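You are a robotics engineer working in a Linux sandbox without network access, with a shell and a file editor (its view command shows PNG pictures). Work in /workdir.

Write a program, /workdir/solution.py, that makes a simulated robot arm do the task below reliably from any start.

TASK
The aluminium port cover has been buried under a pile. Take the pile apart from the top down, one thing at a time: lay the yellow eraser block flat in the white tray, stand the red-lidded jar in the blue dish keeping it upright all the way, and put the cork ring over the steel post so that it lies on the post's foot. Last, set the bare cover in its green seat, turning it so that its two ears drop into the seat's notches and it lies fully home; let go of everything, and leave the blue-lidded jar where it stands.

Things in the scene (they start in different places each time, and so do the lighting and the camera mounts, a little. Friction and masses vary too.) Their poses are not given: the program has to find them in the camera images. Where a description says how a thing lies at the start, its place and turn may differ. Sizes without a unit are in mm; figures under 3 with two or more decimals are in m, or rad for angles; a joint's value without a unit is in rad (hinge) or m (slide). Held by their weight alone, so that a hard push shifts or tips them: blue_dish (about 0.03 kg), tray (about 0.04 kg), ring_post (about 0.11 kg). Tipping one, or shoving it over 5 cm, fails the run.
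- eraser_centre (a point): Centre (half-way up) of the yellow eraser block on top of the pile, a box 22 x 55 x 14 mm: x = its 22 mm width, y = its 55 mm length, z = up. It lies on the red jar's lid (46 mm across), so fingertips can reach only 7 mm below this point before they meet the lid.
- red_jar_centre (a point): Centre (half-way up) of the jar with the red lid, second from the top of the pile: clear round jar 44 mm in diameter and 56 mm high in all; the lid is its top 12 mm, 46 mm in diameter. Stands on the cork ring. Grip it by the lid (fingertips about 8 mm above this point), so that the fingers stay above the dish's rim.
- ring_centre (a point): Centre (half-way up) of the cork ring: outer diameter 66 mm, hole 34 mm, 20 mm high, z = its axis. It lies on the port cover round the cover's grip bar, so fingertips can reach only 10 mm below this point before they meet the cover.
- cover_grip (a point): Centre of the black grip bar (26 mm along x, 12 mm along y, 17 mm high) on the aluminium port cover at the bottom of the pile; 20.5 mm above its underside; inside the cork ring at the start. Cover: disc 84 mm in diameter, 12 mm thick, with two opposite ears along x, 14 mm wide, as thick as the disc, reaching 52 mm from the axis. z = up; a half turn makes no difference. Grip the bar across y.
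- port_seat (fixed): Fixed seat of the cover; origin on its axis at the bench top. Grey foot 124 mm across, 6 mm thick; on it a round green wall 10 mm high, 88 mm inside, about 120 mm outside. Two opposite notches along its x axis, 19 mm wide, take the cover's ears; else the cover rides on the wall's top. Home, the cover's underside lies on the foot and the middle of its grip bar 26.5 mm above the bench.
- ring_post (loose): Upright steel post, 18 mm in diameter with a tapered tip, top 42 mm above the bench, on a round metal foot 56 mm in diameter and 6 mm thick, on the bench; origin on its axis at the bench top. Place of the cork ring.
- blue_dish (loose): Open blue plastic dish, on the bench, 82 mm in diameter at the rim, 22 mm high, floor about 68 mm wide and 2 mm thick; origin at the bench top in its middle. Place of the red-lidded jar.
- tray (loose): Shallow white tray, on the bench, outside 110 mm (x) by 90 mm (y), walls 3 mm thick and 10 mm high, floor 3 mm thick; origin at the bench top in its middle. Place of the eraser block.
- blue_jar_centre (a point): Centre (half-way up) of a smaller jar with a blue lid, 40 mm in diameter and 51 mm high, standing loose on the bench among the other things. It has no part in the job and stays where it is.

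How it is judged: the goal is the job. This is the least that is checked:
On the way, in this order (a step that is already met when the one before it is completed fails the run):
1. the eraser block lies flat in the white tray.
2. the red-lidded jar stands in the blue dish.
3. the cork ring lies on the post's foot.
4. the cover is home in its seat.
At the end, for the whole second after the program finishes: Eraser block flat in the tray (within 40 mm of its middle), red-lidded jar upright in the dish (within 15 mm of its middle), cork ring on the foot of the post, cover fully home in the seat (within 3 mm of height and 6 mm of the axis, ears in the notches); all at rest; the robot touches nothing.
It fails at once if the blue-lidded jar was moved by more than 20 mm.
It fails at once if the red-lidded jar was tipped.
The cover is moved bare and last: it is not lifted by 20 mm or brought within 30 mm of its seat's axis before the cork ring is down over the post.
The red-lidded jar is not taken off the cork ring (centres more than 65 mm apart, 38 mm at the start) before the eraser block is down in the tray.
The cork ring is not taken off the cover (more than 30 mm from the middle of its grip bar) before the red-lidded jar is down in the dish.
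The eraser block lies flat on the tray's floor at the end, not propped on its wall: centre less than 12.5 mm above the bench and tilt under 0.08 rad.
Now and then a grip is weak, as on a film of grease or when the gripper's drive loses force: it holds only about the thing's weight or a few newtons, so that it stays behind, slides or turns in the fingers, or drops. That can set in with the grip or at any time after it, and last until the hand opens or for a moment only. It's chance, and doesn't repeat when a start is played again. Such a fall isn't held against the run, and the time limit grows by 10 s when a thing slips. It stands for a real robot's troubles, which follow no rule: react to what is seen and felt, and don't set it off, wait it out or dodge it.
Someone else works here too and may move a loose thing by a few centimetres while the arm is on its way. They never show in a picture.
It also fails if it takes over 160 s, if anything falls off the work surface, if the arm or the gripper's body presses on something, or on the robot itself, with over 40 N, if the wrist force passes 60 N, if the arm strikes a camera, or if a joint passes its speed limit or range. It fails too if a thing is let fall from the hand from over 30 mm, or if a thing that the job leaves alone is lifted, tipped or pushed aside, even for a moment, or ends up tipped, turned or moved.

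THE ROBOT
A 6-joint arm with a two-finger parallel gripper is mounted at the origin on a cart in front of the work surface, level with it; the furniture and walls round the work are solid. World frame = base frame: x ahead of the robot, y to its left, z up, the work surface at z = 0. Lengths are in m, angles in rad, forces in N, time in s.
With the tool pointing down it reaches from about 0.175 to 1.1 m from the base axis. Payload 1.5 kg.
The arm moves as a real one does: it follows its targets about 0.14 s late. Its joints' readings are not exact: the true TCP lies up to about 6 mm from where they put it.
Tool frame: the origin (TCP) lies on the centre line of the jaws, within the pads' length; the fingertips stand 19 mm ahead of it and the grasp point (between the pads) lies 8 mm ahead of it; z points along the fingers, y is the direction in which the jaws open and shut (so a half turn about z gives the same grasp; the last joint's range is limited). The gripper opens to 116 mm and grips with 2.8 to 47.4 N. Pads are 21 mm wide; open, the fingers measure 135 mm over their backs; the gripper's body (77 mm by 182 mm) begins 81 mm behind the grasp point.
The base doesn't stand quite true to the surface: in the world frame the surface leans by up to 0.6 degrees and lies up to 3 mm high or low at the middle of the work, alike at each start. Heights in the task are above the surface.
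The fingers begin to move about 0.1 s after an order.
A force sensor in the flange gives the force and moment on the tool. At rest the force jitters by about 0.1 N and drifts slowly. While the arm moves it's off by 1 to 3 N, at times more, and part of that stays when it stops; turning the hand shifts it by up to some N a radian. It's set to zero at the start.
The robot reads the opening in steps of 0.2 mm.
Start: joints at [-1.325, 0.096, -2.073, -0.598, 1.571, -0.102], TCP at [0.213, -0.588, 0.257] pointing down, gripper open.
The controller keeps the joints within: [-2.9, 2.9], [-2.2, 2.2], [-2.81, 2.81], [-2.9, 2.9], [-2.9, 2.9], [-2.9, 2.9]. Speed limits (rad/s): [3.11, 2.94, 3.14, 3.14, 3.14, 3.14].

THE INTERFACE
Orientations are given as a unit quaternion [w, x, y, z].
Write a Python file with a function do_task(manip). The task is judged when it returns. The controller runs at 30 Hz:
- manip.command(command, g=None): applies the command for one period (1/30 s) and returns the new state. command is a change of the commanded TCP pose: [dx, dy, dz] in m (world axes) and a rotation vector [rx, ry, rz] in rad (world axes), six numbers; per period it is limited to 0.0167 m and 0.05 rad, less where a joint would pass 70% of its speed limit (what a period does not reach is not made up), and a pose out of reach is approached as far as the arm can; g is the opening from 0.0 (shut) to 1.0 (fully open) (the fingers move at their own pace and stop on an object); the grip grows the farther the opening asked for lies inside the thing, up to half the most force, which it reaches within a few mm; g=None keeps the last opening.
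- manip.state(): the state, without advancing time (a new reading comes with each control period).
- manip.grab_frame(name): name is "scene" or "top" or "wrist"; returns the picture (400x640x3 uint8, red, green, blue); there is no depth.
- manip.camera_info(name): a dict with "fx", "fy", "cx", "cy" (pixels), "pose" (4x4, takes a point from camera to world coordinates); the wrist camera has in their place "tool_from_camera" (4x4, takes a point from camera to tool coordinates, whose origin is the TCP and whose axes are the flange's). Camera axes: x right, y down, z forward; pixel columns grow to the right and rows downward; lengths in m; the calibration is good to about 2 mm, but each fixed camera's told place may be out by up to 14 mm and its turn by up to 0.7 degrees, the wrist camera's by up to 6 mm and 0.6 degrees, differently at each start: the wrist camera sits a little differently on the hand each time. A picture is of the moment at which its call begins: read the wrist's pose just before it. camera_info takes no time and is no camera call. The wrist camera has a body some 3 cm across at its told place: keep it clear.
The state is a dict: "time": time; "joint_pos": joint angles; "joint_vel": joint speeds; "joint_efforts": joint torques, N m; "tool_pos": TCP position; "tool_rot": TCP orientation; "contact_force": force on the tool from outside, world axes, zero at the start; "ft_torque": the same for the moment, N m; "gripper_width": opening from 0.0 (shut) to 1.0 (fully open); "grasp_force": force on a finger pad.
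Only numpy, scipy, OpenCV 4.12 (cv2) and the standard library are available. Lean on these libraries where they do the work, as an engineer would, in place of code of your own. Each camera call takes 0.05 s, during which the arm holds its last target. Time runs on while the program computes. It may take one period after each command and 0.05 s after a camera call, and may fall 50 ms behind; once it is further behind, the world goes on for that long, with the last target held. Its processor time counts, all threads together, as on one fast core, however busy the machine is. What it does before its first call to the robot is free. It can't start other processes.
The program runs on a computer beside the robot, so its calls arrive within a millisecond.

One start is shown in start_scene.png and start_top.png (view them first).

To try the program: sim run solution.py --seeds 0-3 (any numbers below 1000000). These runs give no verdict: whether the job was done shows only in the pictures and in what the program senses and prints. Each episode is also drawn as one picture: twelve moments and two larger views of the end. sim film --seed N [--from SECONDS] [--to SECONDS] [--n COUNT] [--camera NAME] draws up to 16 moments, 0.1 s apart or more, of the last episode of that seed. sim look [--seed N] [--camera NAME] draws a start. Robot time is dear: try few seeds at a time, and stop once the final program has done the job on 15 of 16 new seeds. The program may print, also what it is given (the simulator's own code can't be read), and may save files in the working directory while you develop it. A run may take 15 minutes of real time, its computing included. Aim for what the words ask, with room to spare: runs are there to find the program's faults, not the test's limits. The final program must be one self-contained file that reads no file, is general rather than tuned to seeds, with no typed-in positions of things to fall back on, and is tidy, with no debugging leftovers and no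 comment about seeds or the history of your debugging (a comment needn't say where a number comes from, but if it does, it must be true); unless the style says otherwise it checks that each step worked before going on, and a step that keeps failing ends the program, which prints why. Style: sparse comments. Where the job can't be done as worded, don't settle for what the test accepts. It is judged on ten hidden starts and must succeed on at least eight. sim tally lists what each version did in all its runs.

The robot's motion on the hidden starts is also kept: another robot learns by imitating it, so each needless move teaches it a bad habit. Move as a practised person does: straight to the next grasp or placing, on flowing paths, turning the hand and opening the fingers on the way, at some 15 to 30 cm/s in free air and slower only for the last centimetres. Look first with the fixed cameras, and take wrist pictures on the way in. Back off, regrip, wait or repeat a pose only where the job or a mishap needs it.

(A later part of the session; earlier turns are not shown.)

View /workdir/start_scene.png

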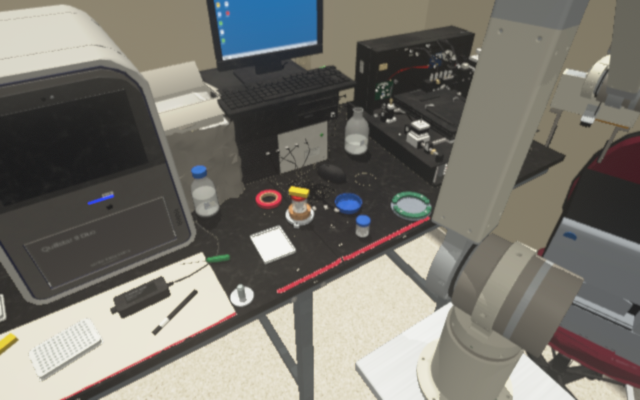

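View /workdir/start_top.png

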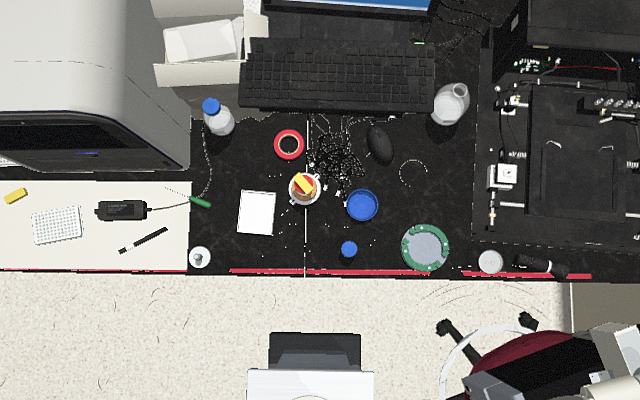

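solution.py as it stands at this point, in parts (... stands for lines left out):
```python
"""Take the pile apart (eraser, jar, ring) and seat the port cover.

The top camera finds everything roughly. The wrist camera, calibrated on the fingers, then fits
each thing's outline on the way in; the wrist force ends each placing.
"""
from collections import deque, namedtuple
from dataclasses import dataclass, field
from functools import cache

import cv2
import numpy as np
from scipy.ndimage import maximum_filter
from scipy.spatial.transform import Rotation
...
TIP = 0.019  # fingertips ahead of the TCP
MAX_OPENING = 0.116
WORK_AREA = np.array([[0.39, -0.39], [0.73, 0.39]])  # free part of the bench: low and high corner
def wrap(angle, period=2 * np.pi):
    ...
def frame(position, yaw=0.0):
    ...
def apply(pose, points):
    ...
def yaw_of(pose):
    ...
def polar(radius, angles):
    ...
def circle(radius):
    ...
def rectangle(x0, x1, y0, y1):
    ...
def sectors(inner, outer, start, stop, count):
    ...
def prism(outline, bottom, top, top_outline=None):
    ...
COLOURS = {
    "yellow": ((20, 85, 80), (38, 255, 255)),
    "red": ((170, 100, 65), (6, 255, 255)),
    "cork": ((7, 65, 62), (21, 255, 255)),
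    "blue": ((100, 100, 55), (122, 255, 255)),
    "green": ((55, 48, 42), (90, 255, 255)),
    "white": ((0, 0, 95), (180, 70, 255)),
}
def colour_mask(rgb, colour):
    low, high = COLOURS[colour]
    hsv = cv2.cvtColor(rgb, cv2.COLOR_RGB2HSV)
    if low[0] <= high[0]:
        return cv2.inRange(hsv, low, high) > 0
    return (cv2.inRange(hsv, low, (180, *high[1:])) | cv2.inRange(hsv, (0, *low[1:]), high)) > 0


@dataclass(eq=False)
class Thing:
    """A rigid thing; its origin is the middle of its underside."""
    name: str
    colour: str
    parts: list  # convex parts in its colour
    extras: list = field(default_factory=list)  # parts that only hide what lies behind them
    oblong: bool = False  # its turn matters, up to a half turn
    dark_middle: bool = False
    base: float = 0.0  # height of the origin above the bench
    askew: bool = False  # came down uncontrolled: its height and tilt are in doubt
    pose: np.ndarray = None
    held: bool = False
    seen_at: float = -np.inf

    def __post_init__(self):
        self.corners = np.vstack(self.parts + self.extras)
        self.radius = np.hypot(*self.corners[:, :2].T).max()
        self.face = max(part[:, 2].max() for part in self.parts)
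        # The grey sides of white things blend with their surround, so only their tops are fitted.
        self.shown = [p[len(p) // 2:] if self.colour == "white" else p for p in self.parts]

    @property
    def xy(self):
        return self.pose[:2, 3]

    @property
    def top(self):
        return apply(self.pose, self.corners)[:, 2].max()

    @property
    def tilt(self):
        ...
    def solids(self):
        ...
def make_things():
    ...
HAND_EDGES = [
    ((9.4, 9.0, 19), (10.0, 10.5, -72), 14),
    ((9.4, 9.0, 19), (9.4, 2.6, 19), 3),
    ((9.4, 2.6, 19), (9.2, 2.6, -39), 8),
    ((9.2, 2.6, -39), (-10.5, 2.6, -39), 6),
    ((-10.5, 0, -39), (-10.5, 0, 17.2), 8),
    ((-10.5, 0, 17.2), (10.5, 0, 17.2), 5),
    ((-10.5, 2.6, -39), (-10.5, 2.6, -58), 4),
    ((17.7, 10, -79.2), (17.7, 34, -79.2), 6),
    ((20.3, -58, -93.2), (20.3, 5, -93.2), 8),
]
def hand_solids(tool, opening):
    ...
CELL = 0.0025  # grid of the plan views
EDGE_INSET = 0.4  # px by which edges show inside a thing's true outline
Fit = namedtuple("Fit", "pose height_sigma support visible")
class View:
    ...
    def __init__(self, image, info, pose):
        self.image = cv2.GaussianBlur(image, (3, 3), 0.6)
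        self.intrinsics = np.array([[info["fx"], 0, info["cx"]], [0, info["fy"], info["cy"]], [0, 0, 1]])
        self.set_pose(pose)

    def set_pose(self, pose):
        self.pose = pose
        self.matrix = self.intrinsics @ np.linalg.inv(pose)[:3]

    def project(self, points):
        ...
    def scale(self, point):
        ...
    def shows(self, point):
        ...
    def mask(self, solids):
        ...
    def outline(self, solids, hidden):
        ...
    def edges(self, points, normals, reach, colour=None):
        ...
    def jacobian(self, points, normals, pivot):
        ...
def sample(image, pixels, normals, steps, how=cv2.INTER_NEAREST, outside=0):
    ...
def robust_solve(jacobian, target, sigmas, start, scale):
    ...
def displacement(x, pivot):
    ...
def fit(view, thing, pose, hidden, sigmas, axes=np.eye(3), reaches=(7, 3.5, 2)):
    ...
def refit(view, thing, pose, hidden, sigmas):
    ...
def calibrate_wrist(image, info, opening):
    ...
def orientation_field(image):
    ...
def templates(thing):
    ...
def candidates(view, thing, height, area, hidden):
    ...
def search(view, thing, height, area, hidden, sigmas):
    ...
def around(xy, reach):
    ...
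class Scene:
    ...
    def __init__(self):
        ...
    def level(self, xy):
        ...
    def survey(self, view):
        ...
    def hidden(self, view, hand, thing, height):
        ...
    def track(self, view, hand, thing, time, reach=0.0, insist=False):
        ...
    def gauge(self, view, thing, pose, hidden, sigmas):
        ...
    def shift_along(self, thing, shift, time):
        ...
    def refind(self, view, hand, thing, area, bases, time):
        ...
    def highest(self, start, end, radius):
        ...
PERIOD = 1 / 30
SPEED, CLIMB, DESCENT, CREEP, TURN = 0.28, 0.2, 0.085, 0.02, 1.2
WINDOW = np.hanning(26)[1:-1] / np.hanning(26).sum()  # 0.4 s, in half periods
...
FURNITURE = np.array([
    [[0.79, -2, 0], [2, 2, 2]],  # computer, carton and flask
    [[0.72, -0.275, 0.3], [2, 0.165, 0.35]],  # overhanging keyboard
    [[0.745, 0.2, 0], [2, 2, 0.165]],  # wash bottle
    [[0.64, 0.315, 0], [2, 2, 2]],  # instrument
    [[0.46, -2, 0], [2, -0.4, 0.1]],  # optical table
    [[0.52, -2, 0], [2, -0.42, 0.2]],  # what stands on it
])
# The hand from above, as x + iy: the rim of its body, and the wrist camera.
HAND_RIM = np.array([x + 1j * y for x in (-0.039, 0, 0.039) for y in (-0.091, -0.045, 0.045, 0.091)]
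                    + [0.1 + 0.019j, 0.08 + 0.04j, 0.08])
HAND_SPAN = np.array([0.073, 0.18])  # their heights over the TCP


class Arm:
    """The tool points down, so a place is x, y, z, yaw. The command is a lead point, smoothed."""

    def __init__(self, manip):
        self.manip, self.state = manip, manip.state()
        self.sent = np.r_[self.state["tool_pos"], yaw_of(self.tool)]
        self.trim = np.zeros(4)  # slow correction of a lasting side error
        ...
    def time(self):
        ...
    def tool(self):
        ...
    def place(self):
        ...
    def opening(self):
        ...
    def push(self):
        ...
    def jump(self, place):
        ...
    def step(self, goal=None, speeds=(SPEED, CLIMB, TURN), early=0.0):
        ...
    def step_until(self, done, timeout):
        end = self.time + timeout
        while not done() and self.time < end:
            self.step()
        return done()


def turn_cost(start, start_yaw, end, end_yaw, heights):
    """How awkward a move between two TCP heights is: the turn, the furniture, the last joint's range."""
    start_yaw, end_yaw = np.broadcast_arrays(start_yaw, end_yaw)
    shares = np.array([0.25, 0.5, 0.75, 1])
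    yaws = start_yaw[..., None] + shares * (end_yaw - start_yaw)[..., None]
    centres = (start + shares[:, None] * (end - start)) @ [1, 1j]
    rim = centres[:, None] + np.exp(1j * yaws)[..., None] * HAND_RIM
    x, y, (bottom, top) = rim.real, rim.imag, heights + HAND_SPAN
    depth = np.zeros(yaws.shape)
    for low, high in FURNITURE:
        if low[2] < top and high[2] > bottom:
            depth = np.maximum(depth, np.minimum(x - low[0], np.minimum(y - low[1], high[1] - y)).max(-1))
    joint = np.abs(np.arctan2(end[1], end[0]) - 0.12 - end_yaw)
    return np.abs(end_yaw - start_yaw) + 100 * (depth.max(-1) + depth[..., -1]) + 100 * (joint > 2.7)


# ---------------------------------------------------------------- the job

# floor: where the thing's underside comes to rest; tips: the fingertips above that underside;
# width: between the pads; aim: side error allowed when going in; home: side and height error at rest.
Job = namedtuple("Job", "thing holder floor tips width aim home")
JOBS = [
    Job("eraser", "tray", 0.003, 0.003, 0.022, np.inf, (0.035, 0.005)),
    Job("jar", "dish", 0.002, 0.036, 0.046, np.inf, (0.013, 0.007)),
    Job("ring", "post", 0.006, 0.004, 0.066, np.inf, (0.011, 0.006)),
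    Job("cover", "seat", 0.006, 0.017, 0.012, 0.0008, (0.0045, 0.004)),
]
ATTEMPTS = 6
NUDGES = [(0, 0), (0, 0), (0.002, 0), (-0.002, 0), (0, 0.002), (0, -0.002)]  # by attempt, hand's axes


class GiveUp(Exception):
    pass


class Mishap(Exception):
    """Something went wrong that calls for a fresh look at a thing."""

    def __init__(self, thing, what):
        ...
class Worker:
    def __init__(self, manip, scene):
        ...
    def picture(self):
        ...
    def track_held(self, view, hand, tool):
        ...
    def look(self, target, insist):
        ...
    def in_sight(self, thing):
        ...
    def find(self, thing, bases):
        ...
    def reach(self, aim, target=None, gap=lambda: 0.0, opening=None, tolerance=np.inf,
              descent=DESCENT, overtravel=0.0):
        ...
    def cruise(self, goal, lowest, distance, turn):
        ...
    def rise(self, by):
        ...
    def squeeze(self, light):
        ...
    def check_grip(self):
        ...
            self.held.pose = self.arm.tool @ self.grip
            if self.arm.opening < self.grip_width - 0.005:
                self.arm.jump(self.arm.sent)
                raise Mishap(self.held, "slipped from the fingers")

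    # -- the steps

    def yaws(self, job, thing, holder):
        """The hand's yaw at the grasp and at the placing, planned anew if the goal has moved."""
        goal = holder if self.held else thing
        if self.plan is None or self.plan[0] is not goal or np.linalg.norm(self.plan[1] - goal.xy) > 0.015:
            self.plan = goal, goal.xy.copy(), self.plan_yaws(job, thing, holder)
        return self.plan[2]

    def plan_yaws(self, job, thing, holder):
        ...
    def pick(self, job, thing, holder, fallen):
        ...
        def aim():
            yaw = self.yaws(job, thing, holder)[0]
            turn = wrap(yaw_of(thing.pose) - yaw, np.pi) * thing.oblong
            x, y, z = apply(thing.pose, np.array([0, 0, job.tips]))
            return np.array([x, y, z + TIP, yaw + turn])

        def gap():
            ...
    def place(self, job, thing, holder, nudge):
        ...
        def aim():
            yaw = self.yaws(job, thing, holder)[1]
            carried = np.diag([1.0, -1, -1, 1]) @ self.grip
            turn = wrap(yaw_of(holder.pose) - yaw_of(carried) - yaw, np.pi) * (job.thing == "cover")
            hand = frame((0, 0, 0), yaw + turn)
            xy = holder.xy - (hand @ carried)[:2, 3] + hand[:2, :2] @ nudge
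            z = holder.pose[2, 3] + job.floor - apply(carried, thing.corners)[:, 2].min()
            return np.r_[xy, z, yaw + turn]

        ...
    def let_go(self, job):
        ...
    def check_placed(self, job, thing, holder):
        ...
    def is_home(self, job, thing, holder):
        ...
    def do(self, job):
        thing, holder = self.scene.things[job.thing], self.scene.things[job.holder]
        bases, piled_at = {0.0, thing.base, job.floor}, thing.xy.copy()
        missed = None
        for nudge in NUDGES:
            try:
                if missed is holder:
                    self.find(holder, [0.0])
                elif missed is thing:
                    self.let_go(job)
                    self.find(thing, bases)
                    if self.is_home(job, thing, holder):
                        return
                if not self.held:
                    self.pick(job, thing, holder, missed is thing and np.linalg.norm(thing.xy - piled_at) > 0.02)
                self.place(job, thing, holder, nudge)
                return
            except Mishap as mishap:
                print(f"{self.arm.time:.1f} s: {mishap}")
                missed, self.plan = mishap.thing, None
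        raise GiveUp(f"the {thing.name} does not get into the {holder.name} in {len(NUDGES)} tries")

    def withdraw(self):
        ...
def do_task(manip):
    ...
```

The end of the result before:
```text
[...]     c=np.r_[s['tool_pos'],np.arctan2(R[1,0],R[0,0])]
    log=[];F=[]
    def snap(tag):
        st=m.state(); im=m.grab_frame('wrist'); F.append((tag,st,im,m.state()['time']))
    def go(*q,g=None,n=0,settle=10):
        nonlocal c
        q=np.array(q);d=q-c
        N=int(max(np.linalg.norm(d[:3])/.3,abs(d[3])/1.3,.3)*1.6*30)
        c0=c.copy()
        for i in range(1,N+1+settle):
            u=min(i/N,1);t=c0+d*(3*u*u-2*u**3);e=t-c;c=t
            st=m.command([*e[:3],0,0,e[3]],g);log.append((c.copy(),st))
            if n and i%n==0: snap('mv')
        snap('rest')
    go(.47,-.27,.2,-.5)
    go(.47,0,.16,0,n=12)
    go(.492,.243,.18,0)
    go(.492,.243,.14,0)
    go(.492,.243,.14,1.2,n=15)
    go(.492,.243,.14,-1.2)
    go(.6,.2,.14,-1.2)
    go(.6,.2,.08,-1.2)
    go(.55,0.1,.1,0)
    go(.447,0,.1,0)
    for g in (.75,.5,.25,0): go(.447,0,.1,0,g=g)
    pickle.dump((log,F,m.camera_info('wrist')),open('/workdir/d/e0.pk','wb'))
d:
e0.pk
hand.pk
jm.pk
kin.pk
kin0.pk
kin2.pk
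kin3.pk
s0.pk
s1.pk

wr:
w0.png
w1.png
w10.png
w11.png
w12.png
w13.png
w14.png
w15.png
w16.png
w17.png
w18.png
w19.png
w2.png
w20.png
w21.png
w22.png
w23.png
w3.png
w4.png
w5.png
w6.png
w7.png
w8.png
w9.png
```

```bash
cd /workdir && cat > probe3.py <<'E'
import numpy as np, pickle
from scipy.spatial.transform import Rotation as Ro
def do_task(m):
    s=m.state(); R=Ro.from_quat(s['tool_rot'],scalar_first=True).as_matrix()
    c=np.r_[s['tool_pos'],np.arctan2(R[1,0],R[0,0])]
    F=[]
    def go(*q):
        nonlocal c
        q=np.array(q);d=q-c
        N=int(max(np.linalg.norm(d[:3])/.3,abs(d[3])/1.3,.3)*1.6*30)
        c0=c.copy()
        for i in range(1,N+11):
            u=min(i/N,1);t=c0+d*(3*u*u-2*u**3);e=t-c;c=t
            m.command([*e[:3],0,0,e[3]],None)
        F.append((m.state(),{n:m.grab_frame(n) for n in('scene','top','wrist')}))
    go(.55,-.2,.3,0)
    go(.55,.1,.3,0)
    go(.52,.15,.14,0)
    go(.52,.15,.14,-1.57)
    pickle.dump((F,{n:m.camera_info(n) for n in('scene','top','wrist')}),open('/workdir/d/kb.pk','wb'))
E
sim run probe3.py --seeds 111; python3 - <<'E'
import pickle,numpy as np,cv2
F,I=pickle.load(open('d/kb.pk','rb'));print(I['scene'])
g=lambda im:(255*(im[:,:,::-1]/255.)**.55).astype('u1')
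cv2.imwrite('m.png',np.vstack([np.hstack([g(F[0][1]['wrist']),g(F[1][1]['wrist'])]),np.hstack([g(F[2][1]['scene']),g(F[3][1]['scene'])])]))
E
```

View /workdir/m.png

```text
seed 111: ran (10.37 s)
  peaks (forces smoothed over 0.04 s; joint_speed as a share of its limit): {'wrist_N': 1.35, 'joint_speed': 0.39}
seed 111 drawn, picture: /workdir/pics/film_41_111.png
1 run
{'fx': 395.78583564360457, 'fy': 395.78583564360457, 'cx': 321.58631324441507, 'cy': 195.2219110951672, 'pose': array([[-0.56132208, -0.49492248,  0.66330179, -0.18321527],
       [-0.82730889,  0.35672908, -0.4339405 ,  0.47094506],
       [-0.02185213, -0.79233585, -0.60969368,  0.78054351],
       [ 0.        ,  0.        ,  0.        ,  1.        ]])}
```

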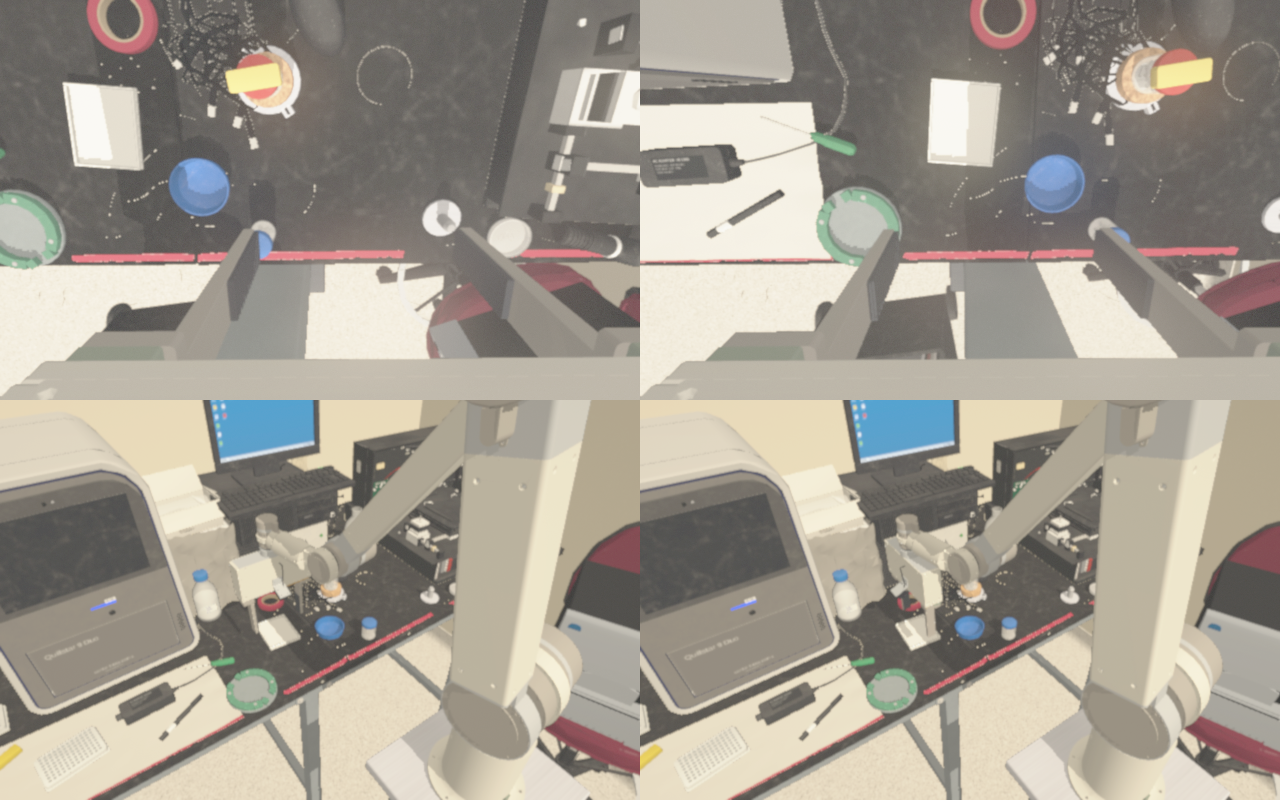

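```bash
cd /workdir && cat > kb.py <<'E'
import pickle,numpy as np,cv2,itertools
from solution import *
F,I=pickle.load(open('d/kb.pk','rb'))
g=lambda im:(255*(im[:,:,::-1]/255.)**.45).astype('u1')
def tool(s):
    W=frame(s['tool_pos']);W[:3,:3]=Rotation.from_quat(s['tool_rot'],scalar_first=True).as_matrix();return W
def box(b,v,lo,hi,T,x0,y0,k,c):
    P=np.array(list(itertools.product(*zip(lo,hi))));q=(v.project(apply(T,P))-[x0,y0]+.5)*k
    for i in range(8):
        for j in (1,2,4):
            if not i&j: cv2.line(b,tuple(q[i].astype(int)),tuple(q[i|j].astype(int)),c,1,cv2.LINE_AA)
O=[]
for i,n,x0,y0 in((2,'scene',190,55),(3,'scene',190,55),(2,'top',180,40),(3,'top',180,40)):
    s,im=F[i];v=View(im[n],I[n],np.array(I[n]['pose']));k=4 if n=='scene' else 2.5;w=int(800/k);h=int(720/k)
    b=cv2.resize(g(im[n])[y0:y0+h,x0:x0+w],None,fx=k,fy=k,interpolation=cv2.INTER_CUBIC)
    box(b,v,(-.0385,-.091,-.18),(.0385,.091,-.073),tool(s),x0,y0,k,(0,0,255))
    box(b,v,(.73,-.26,.31),(.88,.15,.33),np.eye(4),x0,y0,k,(0,255,0))
    O.append(b)
cv2.imwrite('m.png',np.vstack([np.hstack(O[:2]),np.hstack(O[2:])]))
E
python3 kb.py
```

View /workdir/m.png

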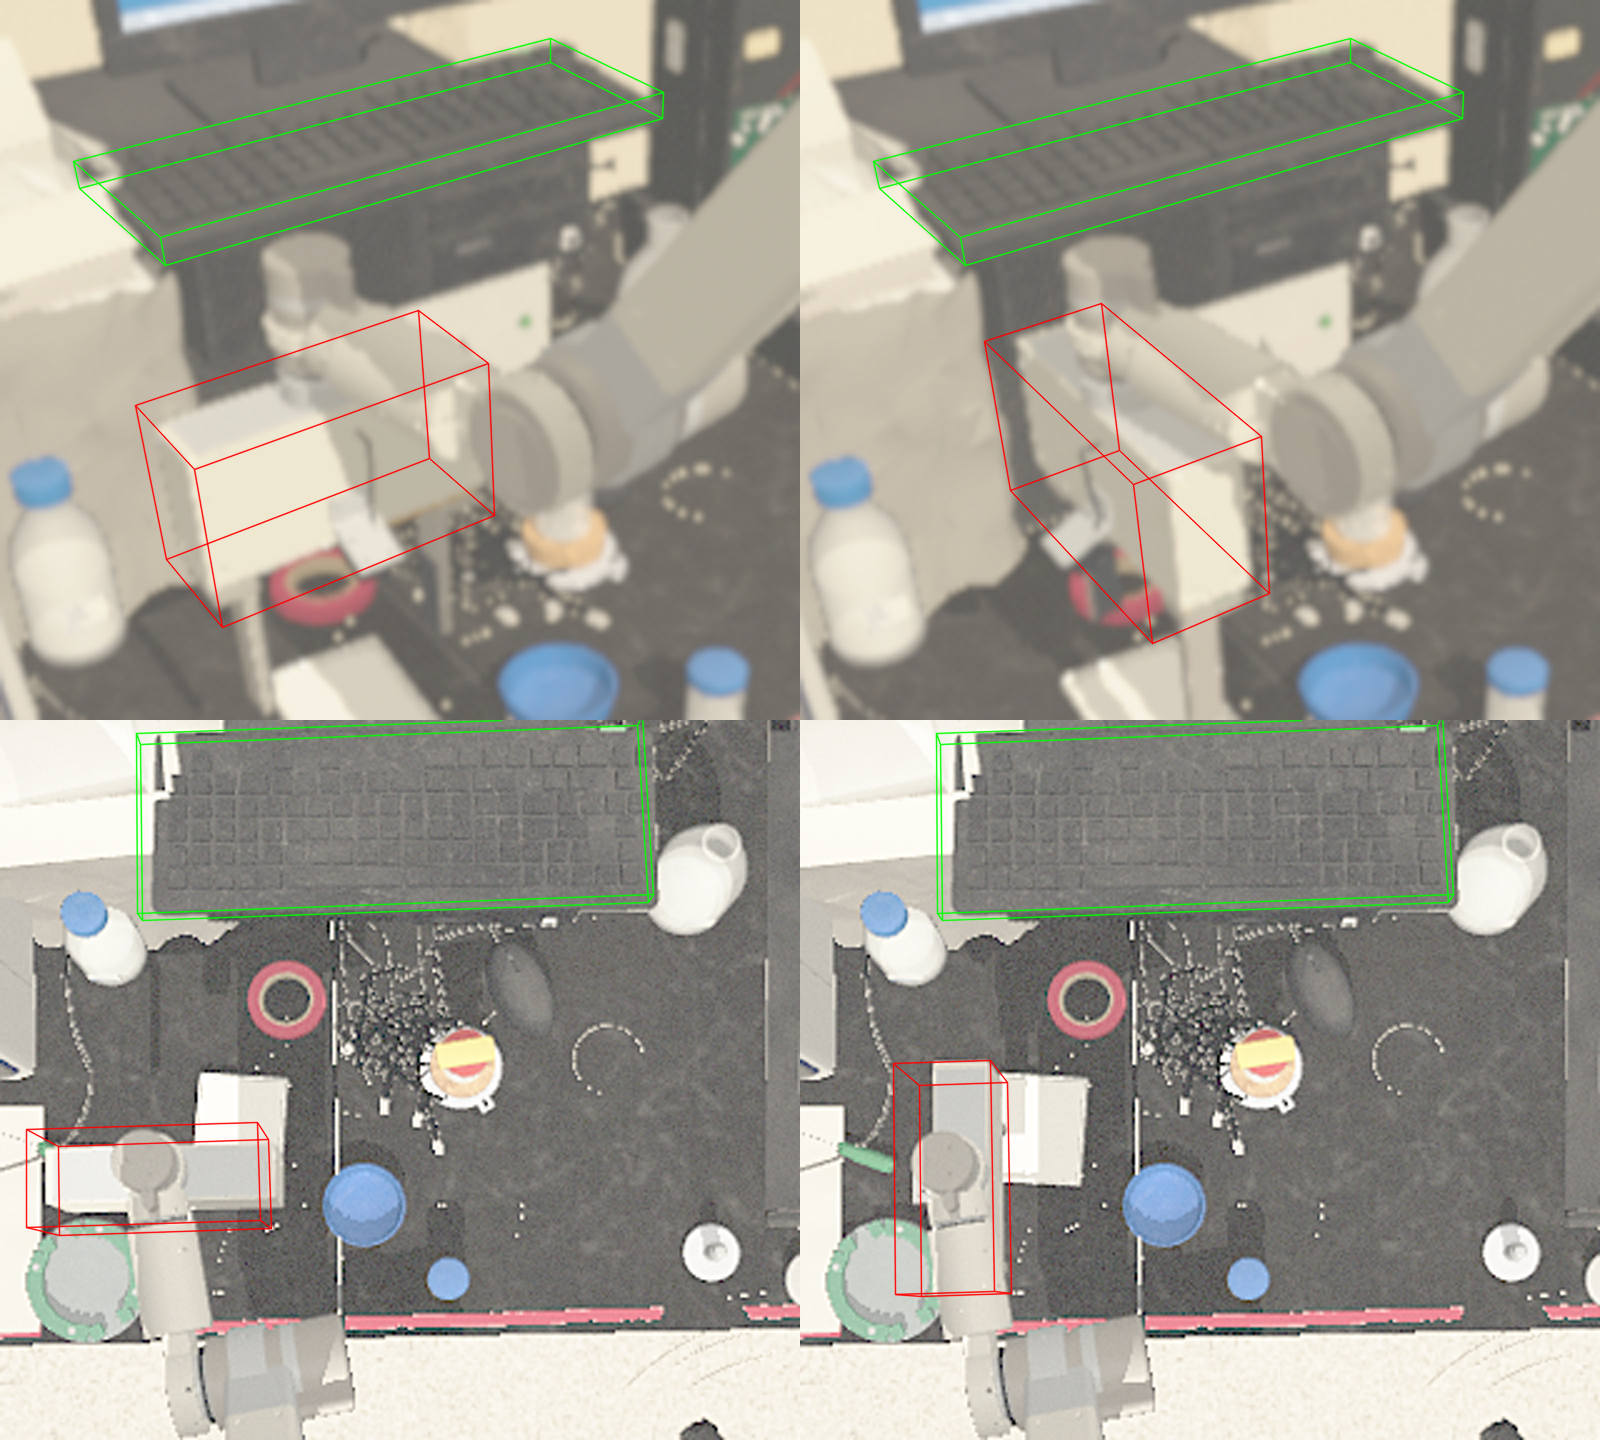

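```bash
cd /workdir && cat t4.py; cat fake.py | head -80; ls tops | wc -l
```

```text
import pickle,glob,time
from solution import *
D=pickle.load(open('d/s0.pk','rb'));ref,ti=D['top'];sift=cv2.SIFT_create(1500);k0,d0=sift.detectAndCompute(ref,None);rng=np.random.default_rng(0);sc=Scene();O=[];XY={n:[] for n in sc.things}
for i in list(range(40))+list(range(100,220)):
    im=cv2.imread(f'tops/t{i}.png')[:,:,::-1].copy();k,d=sift.detectAndCompute(im,None);m=[a for a,b in cv2.BFMatcher().knnMatch(d,d0,2) if a.distance<.7*b.distance]
    A,_=cv2.estimateAffine2D(np.float32([k[a.queryIdx].pt for a in m]),np.float32([k0[a.trainIdx].pt for a in m]));R=[]
    for off in([0,0],[0,.025],[0,-.025],[.02,0],[-.025,0]):
        v=View(im,ti,frame((off[0]-.006,off[1],0))@ti['pose']);v.matrix=np.linalg.inv(np.vstack([A,[0,0,1]]))@v.matrix;t=time.process_time();miss=sc.survey(v);dt=time.process_time()-t
        R.append([t.xy-off for t in sc.things.values()])
        if miss:print(i,off,miss)
        if off==[0,0]:
            b=im[:,:,::-1].copy()
            for t in sc.things.values():
                XY[t.name].append(t.xy.copy())
                if t.name in('post','tray','seat','cover','dish','blue jar'):
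                    for p in v.project(v.outline([apply(t.pose,p) for p in t.shown],np.zeros((400,640),'u1'))[0]):cv2.circle(b,tuple(map(int,np.rint(p))),1,(0,0,255) if t.name=='post' else (255,0,255),-1)
            c=v.project(np.array([.56,0,0])).astype(int);O.append(b[c[1]-70:c[1]+75,c[0]-160:c[0]+160])
    R=np.array(R);e=np.linalg.norm(R-R[0],axis=2)
    if e.max()>.012:print(i,'unstable',[(n,e[:,j].round(3)) for j,n in enumerate(sc.things) if e[:,j].max()>.012])
print(dt)
for n,x in XY.items():print(n,np.min(x,0).round(3),np.max(x,0).round(3))
for k in(0,1):cv2.imwrite(f'm{k}.png',np.vstack([np.hstack(O[i:i+6]) for i in range(40+60*k,100+60*k,6)]))
import pickle,numpy as np
from ident import step,dt
from multiprocessing import Pool
import solution as S
from scipy.spatial.transform import Rotation
P=np.array(pickle.load(open('d/jm.pk','rb'))).T
L1,L2,A,B,H,Y=.4728,.4937,.1685,.2223,.287,.0639
def fk(q):
    a=q[1];b=a-q[2];c=b+q[3];r=L1*np.sin(a)+L2*np.sin(b)+A*np.sin(c)+B*np.cos(c);z=H+L1*np.cos(a)+L2*np.cos(b)+A*np.cos(c)-B*np.sin(c)
    return np.array([r*np.cos(q[0])-Y*np.sin(q[0]),r*np.sin(q[0])+Y*np.cos(q[0]),z])
def ik(p):
    r=np.sqrt(p[0]**2+p[1]**2-Y*Y);q0=np.arctan2(p[1],p[0])-np.arctan2(Y,r);r-=A;z=p[2]-H+B
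    e=np.arccos((r*r+z*z-L1*L1-L2*L2)/(2*L1*L2));a=np.arctan2(r,z)-np.arctan2(L2*np.sin(e),L1+L2*np.cos(e));return np.array([q0,a,-e,np.pi/2-a-e])
class M:
    def __init__(s,p,P):s.c=np.array(p);q=ik(p);s.S=[q,0*q,0*q,q];s.U=[q]*30;s.t=0;s.P=P
    def state(s):return dict(time=s.t,tool_pos=fk(s.S[0]),tool_rot=[0,1,0,0],contact_force=np.zeros(3),gripper_width=1)
    def adv(s,n):
        for _ in range(n):
            s.U.append(ik(s.c));d=np.rint(s.P[0]/dt).astype(int);s.S=step(s.P,s.S,np.array([s.U[-1-d[j]][j] for j in range(4)]));s.t+=dt
    def command(s,c,g):s.c=s.c+c[:3];s.adv(4);return s.state()
src=open('solution.py').read()
def trial(a):
    K,sat,al=a;g={};exec(src.replace('np.clip(3 * behind',f'np.clip({K} * behind').replace('self.trim += 0.5',f'self.trim += {al}'),g);g['STICTION']=np.array(sat)/1000
    rng=np.random.default_rng(0);E=[]
    for _ in range(40):
        p=rng.uniform([.44,-.3,.09],[.66,.3,.09]);goal=np.r_[rng.uniform([.44,-.3,.045],[.66,.3,.045]),0];PP=P.copy();PP[4]*=rng.uniform(.8,1.2,4);PP[11]*=rng.uniform(0,1);m=M(p,PP);arm=g['Arm'](m)
        while np.hypot(*(arm.lead-goal)[:2])>1e-4:arm.step(np.r_[goal[:2],.088,0])
        e=[]
        for k in range(60):
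            arm.step(goal+[0,0,0,0],(.28,np.clip(3.5*(arm.lead[2]-goal[2]),.015,.2),1));e.append(np.r_[np.hypot(*(arm.place-goal)[:2]),arm.place[2]-goal[2]]*1000)
        E.append(e)
    E=np.array(E);i=[15,20,25,30,35,40,50,59]
    return f"{a} mean {E[:,i,0].mean(0).round(1)} p90 {np.percentile(E[:,i,0],90,axis=0).round(1)} z {E[:,i,1].mean(0).round(1)} zsd {E[:,-1,1].std():.1f}"
if __name__=='__main__':
  for r in Pool(4).map(trial,[(0,(3,1.8,1),.5),(3,(3,1.8,1),.5),(.5,(3,2,1),.5),(1,(3,2,1),.5),(1,(3,2,0),1),(1.5,(2,1.5,0),1),(3,(1,1,0),1),(2,(1.5,1,0),1)]):print(r)
160
```

```bash
cd /workdir && cat > t5.py <<'E'
import pickle
from solution import *
D=pickle.load(open('d/s0.pk','rb'));ref,ti=D['top'];sift=cv2.SIFT_create(1500);k0,d0=sift.detectAndCompute(ref,None);sc=Scene();S={}
for i in list(range(40))+list(range(100,220)):
    im=cv2.imread(f'tops/t{i}.png')[:,:,::-1].copy();k,d=sift.detectAndCompute(im,None);m=[a for a,b in cv2.BFMatcher().knnMatch(d,d0,2) if a.distance<.7*b.distance]
    A,_=cv2.estimateAffine2D(np.float32([k[a.queryIdx].pt for a in m]),np.float32([k0[a.trainIdx].pt for a in m]))
    v=View(im,ti,frame((-.006,0,0))@ti['pose']);v.matrix=np.linalg.inv(np.vstack([A,[0,0,1]]))@v.matrix;sc.survey(v)
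    S[i]={n:t.pose.copy() for n,t in sc.things.items()}
pickle.dump(S,open('d/starts.pk','wb'))
for n in('eraser','tray','dish','post','seat'):
    X=np.array([s[n][:2,3] for s in S.values()]);print(n,np.percentile(X[:,0],[0,25,50,75,90,100]).round(3),np.percentile(X[:,1],[0,10,50,90,100]).round(3))
for i,s in sorted(S.items(),key=lambda a:-a[1]['eraser'][0,3])[:30]:print(i,s['eraser'][:2,3].round(3),round(np.degrees(wrap(yaw_of(s['eraser']),np.pi))),round(np.degrees(wrap(yaw_of(s['cover']),np.pi))))
E
python3 t5.py
```

```text
eraser [0.446 0.478 0.522 0.574 0.611 0.676] [-0.312 -0.269  0.045  0.251  0.323]
tray [0.441 0.467 0.512 0.569 0.622 0.675] [-0.346 -0.295 -0.006  0.273  0.302]
dish [0.436 0.46  0.517 0.578 0.623 0.693] [-0.335 -0.29  -0.008  0.267  0.333]
post [0.42  0.449 0.488 0.562 0.626 0.682] [-0.358 -0.287 -0.03   0.239  0.355]
seat [0.443 0.452 0.482 0.588 0.617 0.654] [-0.328 -0.288 -0.086  0.277  0.303]
189 [0.676 0.22 ] 3 86
209 [0.674 0.171] -20 56
111 [ 0.655 -0.107] -82 32
132 [0.647 0.144] -23 76
103 [ 0.646 -0.29 ] -29 78
100 [0.642 0.162] 19 -76
9 [0.63  0.169] 47 -34
6 [0.629 0.125] -70 14
19 [0.627 0.037] 54 -40
162 [0.616 0.108] -45 26
119 [ 0.615 -0.283] 72 -24
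213 [0.614 0.044] 3 74
211 [ 0.612 -0.095] 52 -46
124 [0.612 0.14 ] -36 32
1 [ 0.611 -0.145] 1 79
105 [ 0.611 -0.194] -77 18
113 [0.611 0.15 ] -35 29
32 [0.61  0.147] -80 11
22 [ 0.61  -0.259] -46 46
109 [0.609 0.115] 88 12
187 [ 0.606 -0.097] 84 10
20 [ 0.604 -0.229] 85 -4
193 [ 0.601 -0.104] -37 42
106 [ 0.6   -0.156] -13 59
178 [ 0.599 -0.2  ] 63 -46
115 [ 0.598 -0.243] 89 18
171 [0.598 0.144] -44 46
33 [ 0.598 -0.193] -89 -13
125 [0.596 0.112] -76 13
163 [0.592 0.169] 6 -74
```

```bash
cd /workdir && cat > clear.py <<'E'
import pickle,sys,numpy as np
import solution as S
from solution import *
from multiprocessing import Pool
ST=pickle.load(open('d/starts.pk','rb'))
BOX={'pc':[[.80,-2,0],[2,2,2]],'kb':[[.728,-.265,.303],[2,.15,.335]],'bottle':[[.757,.21,0],[2,.29,.155]],'instr':[[.65,.325,0],[2,2,2]],'opt':[[.47,-2,0],[2,-.41,.09]],'opt2':[[.53,-2,0],[2,-.43,.19]]}
def grid(x,y,z):return np.array(np.meshgrid(*[np.linspace(a,b,n) for a,b,n in(x,y,z)])).reshape(3,-1).T
H=np.vstack([grid((-.025,.025,2),(-.091,.091,9),(.073,.18,8)),grid((-.057,-.03,2),(-.025,.025,2),(.08,.14,3)),grid((.065,.097,2),(.003,.035,2),(.143,.177,3))])
class M:
    def __init__(s):s.c=np.array([.213,-.588,.257,-1.325+.102]);s.Q=[s.c]*5;s.t=0;s.w=.116;s.g=.116;s.stop=0;s.log=[]
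    def state(s):
        p=s.Q[-5];q=Rotation.from_matrix(frame((0,0,0),p[3])[:3,:3]@np.diag([1,-1,-1])).as_quat(scalar_first=True)
        return dict(time=s.t,tool_pos=p[:3],tool_rot=q,contact_force=np.zeros(3),gripper_width=s.w/.116,grasp_force=20*(s.w<=s.stop))
    def command(s,c,g):
        s.c=s.c+[*c[:3],c[5]];s.Q.append(s.c);s.t+=1/30;s.w=max(s.w+np.clip(g*.116-s.w,-.003,.003),min(s.stop,s.w));s.log.append(s.Q[-5]);return s.state()
class W(Worker):
    def __init__(s,m,sc):
        s.manip,s.scene,s.arm=m,sc,Arm(m);s.held=s.grip=s.grip_width=None;s.looked_at=-9;s.plan=None;s.blocked=[];s.leaving=None;s.mount=np.array([[0,-.96,-.27,.08],[1,0,0,-.019],[0,-.27,.96,-.16],[0,0,0,1]]);s.used=[]
    def look(s,t,insist):s.looked_at=s.arm.time;return True
    def check_placed(s,*a):pass
    def pick(s,job,*a):s.manip.stop=job.width;s.used.append(job.width);super().pick(job,*a)
sc0=Scene
def run(i):
    sc=Scene.__new__(Scene);sc.things=make_things();sc.levels={}
    for n,t in sc.things.items():t.pose=ST[i][n].copy()
    m=M();w=W(m,sc)
    for j in JOBS:w.do(j)
    w.withdraw();P=np.array(m.log);c,s=np.cos(P[:,3:]),np.sin(P[:,3:])
    X=np.stack([P[:,:1]+c*H[:,0]-s*H[:,1],P[:,1:2]+s*H[:,0]+c*H[:,1],P[:,2:3]+H[:,2]],-1);R=[]
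    for n,(lo,hi) in BOX.items():
        d=np.maximum(lo-X,X-hi);d=(np.linalg.norm(np.maximum(d,0),axis=2)+np.minimum(d.max(2),0)).min(1);k=d.argmin();R.append((round(d[k]*1000,1),n,round(k/30,1),P[k].round(3).tolist()))
    j6=np.abs(np.arctan2(P[:,1],P[:,0])-np.arcsin(.0639/np.hypot(P[:,0],P[:,1]))-P[:,3]).max()
    return i,min(R),round(m.t,1),round(np.abs(np.diff(P[:,3])).sum(),1),round(j6,2),w.used[0]
if __name__=='__main__':
    R=Pool(4).map(run,list(ST));R.sort(key=lambda r:r[1][0])
    for r in R[:22]:print(*[x if not isinstance(x,tuple) else (float(x[0]),x[1],float(x[2]),x[3]) for x in r])
    print('time',np.mean([r[2] for r in R]),'turn',np.mean([r[3] for r in R]),np.max([r[3] for r in R]),'j6',max(r[4] for r in R),'ends',[r[0] for r in R if r[5]>.03])
E
time python3 clear.py
```

```text
111 (-15.5, 'kb', 2.6, [0.65, -0.113, 0.139, -1.437]) 24.0 4.9 2.62 0.022
189 (-10.0, 'bottle', 19.1, [0.675, 0.22, 0.063, -1.637]) 24.4 5.3 1.87 0.022
193 (-1.9, 'instr', 19.0, [0.663, 0.264, 0.063, 1.704]) 24.7 4.9 1.98 0.022
209 (-0.2, 'bottle', 14.9, [0.674, 0.171, 0.066, 2.266]) 25.8 7.7 2.63 0.022
6 (2.2, 'kb', 7.6, [0.629, 0.125, 0.128, -0.693]) 23.7 1.6 1.31 0.022
36 (5.2, 'instr', 14.6, [0.652, 0.238, 0.08, 0.566]) 21.8 3.1 1.18 0.022
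35 (5.3, 'kb', 7.1, [0.655, 0.213, 0.124, 0.64]) 23.7 4.7 2.22 0.022
18 (5.7, 'kb', 6.7, [0.635, 0.121, 0.118, -2.12]) 21.7 4.5 2.39 0.022
19 (7.1, 'opt', 16.6, [0.434, -0.358, 0.024, -2.458]) 22.9 3.4 2.52 0.022
37 (7.1, 'opt', 16.7, [0.538, -0.322, 0.024, -0.276]) 23.3 3.2 2.18 0.022
100 (7.1, 'opt', 17.6, [0.461, -0.345, 0.024, -0.185]) 24.2 4.2 1.47 0.022
173 (7.1, 'opt', 16.4, [0.424, -0.347, 0.024, -2.057]) 22.9 3.2 2.29 0.022
212 (7.1, 'kb', 6.9, [0.628, 0.173, 0.129, -0.212]) 23.7 3.2 1.78 0.022
190 (9.3, 'bottle', 11.8, [0.655, 0.224, 0.081, -1.478]) 25.4 2.8 2.22 0.022
197 (10.9, 'opt', 20.3, [0.448, -0.349, 0.024, -0.168]) 27.2 2.7 0.63 0.022
119 (11.3, 'opt', 5.4, [0.499, -0.346, 0.02, 1.51]) 23.5 4.8 2.22 0.022
103 (12.2, 'kb', 6.2, [0.616, -0.256, 0.14, -0.502]) 23.6 3.2 1.87 0.022
109 (12.3, 'opt2', 22.7, [0.525, -0.328, 0.106, 0.048]) 22.7 2.4 1.81 0.022
30 (12.4, 'opt', 5.4, [0.467, -0.305, 0.02, 0.242]) 21.6 4.3 0.94 0.022
208 (12.7, 'instr', 12.0, [0.614, 0.216, 0.11, 0.873]) 25.2 5.6 1.77 0.022
213 (12.8, 'opt', 6.7, [0.491, -0.332, 0.02, -0.735]) 22.2 4.3 2.62 0.022
167 (13.0, 'kb', 6.0, [0.627, -0.25, 0.118, -0.965]) 21.0 2.4 0.96 0.022
time 23.486874999999998 turn 3.3725 7.7 j6 2.69 ends []

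real	0m16.135s
user	1m2.424s
sys	0m0.653s
```

```bash
cd /workdir && cp solution.py sol_v10.bak && python3 - <<'E'
exec(open('ed.py').read())
between("# The hand from above, as x + iy","class Arm:",'''# The rim of the hand's body, its connector and the wrist camera: x, y, lowest and highest over the TCP.
HAND_RIM = np.array([(x, y, 0.073, 0.18) for x in (-0.026, 0.026) for y in (-0.091, -0.045, 0.045, 0.091)]
                    + [(-0.058, y, 0.073, 0.14) for y in (-0.025, 0.025)]
                    + [(x, y, 0.14, 0.18) for x in (0.07, 0.098) for y in (0.003, 0.036)])


''')
between("def turn_cost(","# ---------------------------------------------------------------- the job",'''def turn_cost(start, start_yaw, end, end_yaw, lowest, doubt):
    """How awkward a move of the TCP is that ends by going down to a lowest height.

    It counts the turn, the depth in the furniture (grown by doubt) and the last joint's range.
    """
    start_yaw, end_yaw = np.broadcast_arrays(start_yaw, end_yaw)
    shares = np.array([0.1, 0.25, 0.5, 0.75, 0.9, 1])
    yaws = start_yaw[..., None] + shares * (end_yaw - start_yaw)[..., None]
    way = start + shares[:, None] * (end - start)
    rim = (way[:, :2] @ [[1], [1j]]) + np.exp(1j * yaws)[..., None] * (HAND_RIM[:, :2] @ [1, 1j])
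    bottoms = np.r_[way[:-1, 2], lowest][:, None] + HAND_RIM[:, 2]
    tops = np.maximum(way[:, 2:], end[2]) + HAND_RIM[:, 3]
    depth = np.zeros(yaws.shape)
    for low, high in FURNITURE:
        inside = np.minimum(rim.real - low[0], np.minimum(rim.imag - low[1], high[1] - rim.imag)) + doubt
        depth = np.maximum(depth, (inside * (tops > low[2]) * (bottoms < high[2])).max(-1))
    joint = np.abs(np.arctan2(end[1], end[0]) - 0.12 - end_yaw)
    return np.abs(end_yaw - start_yaw) + 200 * (depth.max(-1) + depth[..., -1]) + 100 * (joint > 2.75)


''')
between("# floor: where the thing's","class GiveUp",'''@dataclass
class Job:
    thing: str
    holder: str
    floor: float  # where the thing's underside comes to rest
    tips: float  # the fingertips above that underside
    width: float  # between the pads
    home: tuple  # side and height error allowed at rest
    aim: float = np.inf  # side error allowed when going in
    length: float = None  # between the pads, if gripped by its ends
    turn: float = 0.0  # of the hand against the thing


JOBS = [
    Job("eraser", "tray", floor=0.003, tips=0.003, width=0.022, home=(0.035, 0.005), length=0.055),
    Job("jar", "dish", floor=0.002, tips=0.036, width=0.046, home=(0.013, 0.007)),
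    Job("ring", "post", floor=0.006, tips=0.004, width=0.066, home=(0.011, 0.006)),
    Job("cover", "seat", floor=0.006, tips=0.017, width=0.012, home=(0.0045, 0.004), aim=0.0008, length=0.026),
]
NUDGES = [(0, 0), (0, 0), (0.002, 0), (-0.002, 0), (0, 0.002), (0, -0.002)]  # one per try, in the hand's axes

Plan = namedtuple("Plan", "goal xy grasp_yaw place_yaw cost")


''')
rep("from dataclasses import dataclass, field","from dataclasses import dataclass, field, replace")
between("    def yaws(self","    def pick(",'''    def choose_grip(self, job, thing, holder):
        """The usual grip, or one by the ends where the furniture leaves the hand no room for that."""
        if job.length is None:
            return job
        by_ends = replace(job, width=job.length, turn=np.pi / 2)
        usual, other = (self.make_plan(one, thing, holder).cost for one in (job, by_ends))
        return by_ends if other < usual - 3.5 else job

    def planned(self, job, thing, holder):
        """The plan for this move, made anew if its goal has shifted."""
        goal = holder if self.held else thing
        if self.plan is None or self.plan.goal is not goal or np.linalg.norm(self.plan.xy - goal.xy) > 0.008:
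            self.plan = self.make_plan(job, thing, holder)
        return self.plan

    def make_plan(self, job, thing, holder):
        """The hand's yaws at the grasp and at the placing that need the least turning and have room."""
        scene, here, yaw = self.scene, self.arm.lead[:3], self.arm.lead[3]
        turns, halves = np.arange(-14, 15) * np.pi / 12, np.arange(-2, 3) * np.pi + job.turn
        hang, doubt = job.tips + TIP, 0.015 * (thing.seen_at < 0)
        if self.held:
            grasps, cost = np.array([yaw]), np.zeros(1)
        else:
            grasps = yaw_of(thing.pose) + halves if thing.oblong else yaw + turns
            cost = turn_cost(here, yaw, np.r_[thing.xy, thing.top + 0.045], grasps, thing.base + hang, doubt)
        places = yaw_of(holder.pose) + halves if job.thing == "cover" else grasps[:, None] + turns
        grasps, places = np.broadcast_arrays(grasps[:, None], places)
        lifted = np.r_[thing.xy, max(thing.base, holder.top) + 0.02 + hang]
        over = np.r_[holder.xy, holder.top + 0.035 + hang]
        cost = cost[:, None] + 1.05 * turn_cost(lifted, grasps, over, places, job.floor + hang, 0.0)

        span = job.width / 2 + 0.018
        for xy, yaws in ((thing.xy, grasps), (holder.xy, places)):
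            fingers = span * np.stack([-np.sin(yaws), np.cos(yaws)], -1)
            for other in scene.things.values():
                if np.linalg.norm(other.xy - xy) > 0.03 and other is not thing:
                    room = np.minimum(*(np.linalg.norm(xy + s * fingers - other.xy, axis=-1) for s in (1, -1)))
                    cost += 60 * np.maximum(other.radius + 0.015 - room, 0)
            for spot in self.blocked:
                cost += 10 * (np.linalg.norm(spot[:2] - xy) < 0.05) * (np.abs(wrap(yaws - spot[3], np.pi)) < 0.6)
        if job.holder == "tray":  # the fingers open between its long walls
            cost += 200 * np.maximum(span * np.abs(np.cos(places - yaw_of(holder.pose))) - 0.03, 0)
        if job.holder == "post":  # the ring hides a post that comes up from behind the hand
            bearing = np.arctan2(*(holder.xy - thing.xy)[::-1])
            cost += 3 * np.maximum(-np.cos(places - bearing) - 0.2, 0)
        best, goal = np.unravel_index(cost.argmin(), cost.shape), holder if self.held else thing
        return Plan(goal, goal.xy.copy(), grasps[best], places[best], cost[best])

''')
rep('''            yaw = self.yaws(job, thing, holder)[0]
            turn = wrap(yaw_of(thing.pose) - yaw, np.pi) * thing.oblong''','''            yaw = self.planned(job, thing, holder).grasp_yaw
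            turn = wrap(yaw_of(thing.pose) + job.turn - yaw, np.pi) * thing.oblong''')
rep("yaw = self.yaws(job, thing, holder)[1]","yaw = self.planned(job, thing, holder).place_yaw")
rep("        missed = None\n        for nudge","        usual, missed = job, None\n        for nudge")
rep("                if not self.held:\n                    self.pick(","                if not self.held:\n                    job = self.choose_grip(usual, thing, holder)\n                    self.pick(")
rep('''        self.set_pose(pose)

    def set_pose(self, pose):
        self.pose = pose
''','''        self.pose = pose
''')
save()
E
sed -i 's/def look(s,t,insist):s.looked_at=s.arm.time;return True/def look(s,t,insist):\n        s.looked_at=s.arm.time\n        for o in s.scene.things.values():o.seen_at=s.arm.time\n        return True/; s/w.used\[0\]/w.used/; s/\[r\[0\] for r in R if r\[5\]>.03\]/[r[0] for r in R if r[5][0]>.03],[r[0] for r in R if r[5][3]>.02]/' clear.py; grep -n set_pose *.py; python3 clear.py
```

```text
dev.py:181:        self.set_pose(pose)
dev.py:183:    def set_pose(self, pose):
part1.py:178:        self.set_pose(pose)
part1.py:180:    def set_pose(self, pose):
189 (-2.3, 'kb', 3.3, [0.637, 0.151, 0.151, -0.064]) 24.3 3.0 0.7 [0.022, 0.046, 0.066, 0.026]
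26 (-1.8, 'kb', 6.8, [0.629, 0.114, 0.129, -0.574]) 22.2 3.4 1.99 [0.022, 0.046, 0.066, 0.012]
190 (-1.8, 'instr', 11.2, [0.586, 0.26, 0.11, -1.055]) 25.3 2.3 1.7 [0.022, 0.046, 0.066, 0.012]
6 (5.1, 'kb', 3.4, [0.629, 0.125, 0.126, -1.217]) 23.7 1.6 1.31 [0.022, 0.046, 0.066, 0.012]
193 (5.7, 'instr', 16.9, [0.664, 0.265, 0.08, -2.483]) 25.1 4.7 2.77 [0.022, 0.046, 0.066, 0.012]
196 (6.9, 'opt', 7.6, [0.464, -0.336, 0.02, -0.359]) 23.7 4.4 1.91 [0.022, 0.046, 0.066, 0.012]
111 (7.0, 'opt', 15.6, [0.457, -0.35, 0.024, -2.749]) 23.8 6.5 2.75 [0.055, 0.046, 0.066, 0.012]
19 (7.1, 'opt', 16.6, [0.434, -0.358, 0.024, -2.196]) 22.9 2.8 2.5 [0.022, 0.046, 0.066, 0.012]
37 (7.1, 'opt', 16.7, [0.538, -0.322, 0.024, -0.276]) 23.3 3.2 2.18 [0.022, 0.046, 0.066, 0.012]
100 (7.1, 'opt', 17.6, [0.461, -0.345, 0.024, -0.185]) 24.2 4.2 1.47 [0.022, 0.046, 0.066, 0.012]
173 (7.1, 'opt', 16.4, [0.424, -0.347, 0.024, -2.057]) 22.9 3.2 2.29 [0.022, 0.046, 0.066, 0.012]
35 (8.0, 'bottle', 6.4, [0.662, 0.215, 0.02, 0.116]) 23.7 3.7 2.22 [0.022, 0.046, 0.066, 0.012]
128 (8.7, 'kb', 6.6, [0.625, 0.129, 0.129, 0.201]) 21.9 4.3 0.92 [0.022, 0.046, 0.066, 0.012]
18 (8.9, 'kb', 6.7, [0.631, 0.112, 0.124, -0.932]) 21.6 4.7 1.63 [0.022, 0.046, 0.066, 0.012]
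199 (10.2, 'instr', 14.7, [0.648, 0.233, 0.08, -0.792]) 22.1 4.2 1.04 [0.022, 0.046, 0.066, 0.012]
197 (10.9, 'opt', 20.3, [0.448, -0.349, 0.024, -0.168]) 27.2 2.7 0.63 [0.022, 0.046, 0.066, 0.012]
208 (11.2, 'opt', 7.7, [0.545, -0.322, 0.02, 0.873]) 25.2 5.1 1.51 [0.022, 0.046, 0.066, 0.012]
209 (11.3, 'bottle', 14.9, [0.674, 0.171, 0.066, 2.004]) 25.8 7.7 2.63 [0.022, 0.046, 0.066, 0.012]
119 (11.4, 'opt', 5.3, [0.499, -0.346, 0.02, -1.894]) 23.5 3.4 2.04 [0.022, 0.046, 0.066, 0.012]
179 (11.8, 'opt', 5.4, [0.63, -0.305, 0.02, -2.713]) 22.1 4.0 2.59 [0.022, 0.046, 0.066, 0.012]
117 (12.1, 'bottle', 18.6, [0.682, 0.172, 0.024, 0.471]) 24.9 4.8 1.41 [0.022, 0.046, 0.066, 0.012]
103 (12.2, 'kb', 6.2, [0.616, -0.256, 0.14, -0.502]) 23.6 3.2 1.87 [0.022, 0.046, 0.066, 0.012]
time 23.479375 turn 3.3068750000000002 7.7 j6 2.77 ends [111, 213] [189]
```

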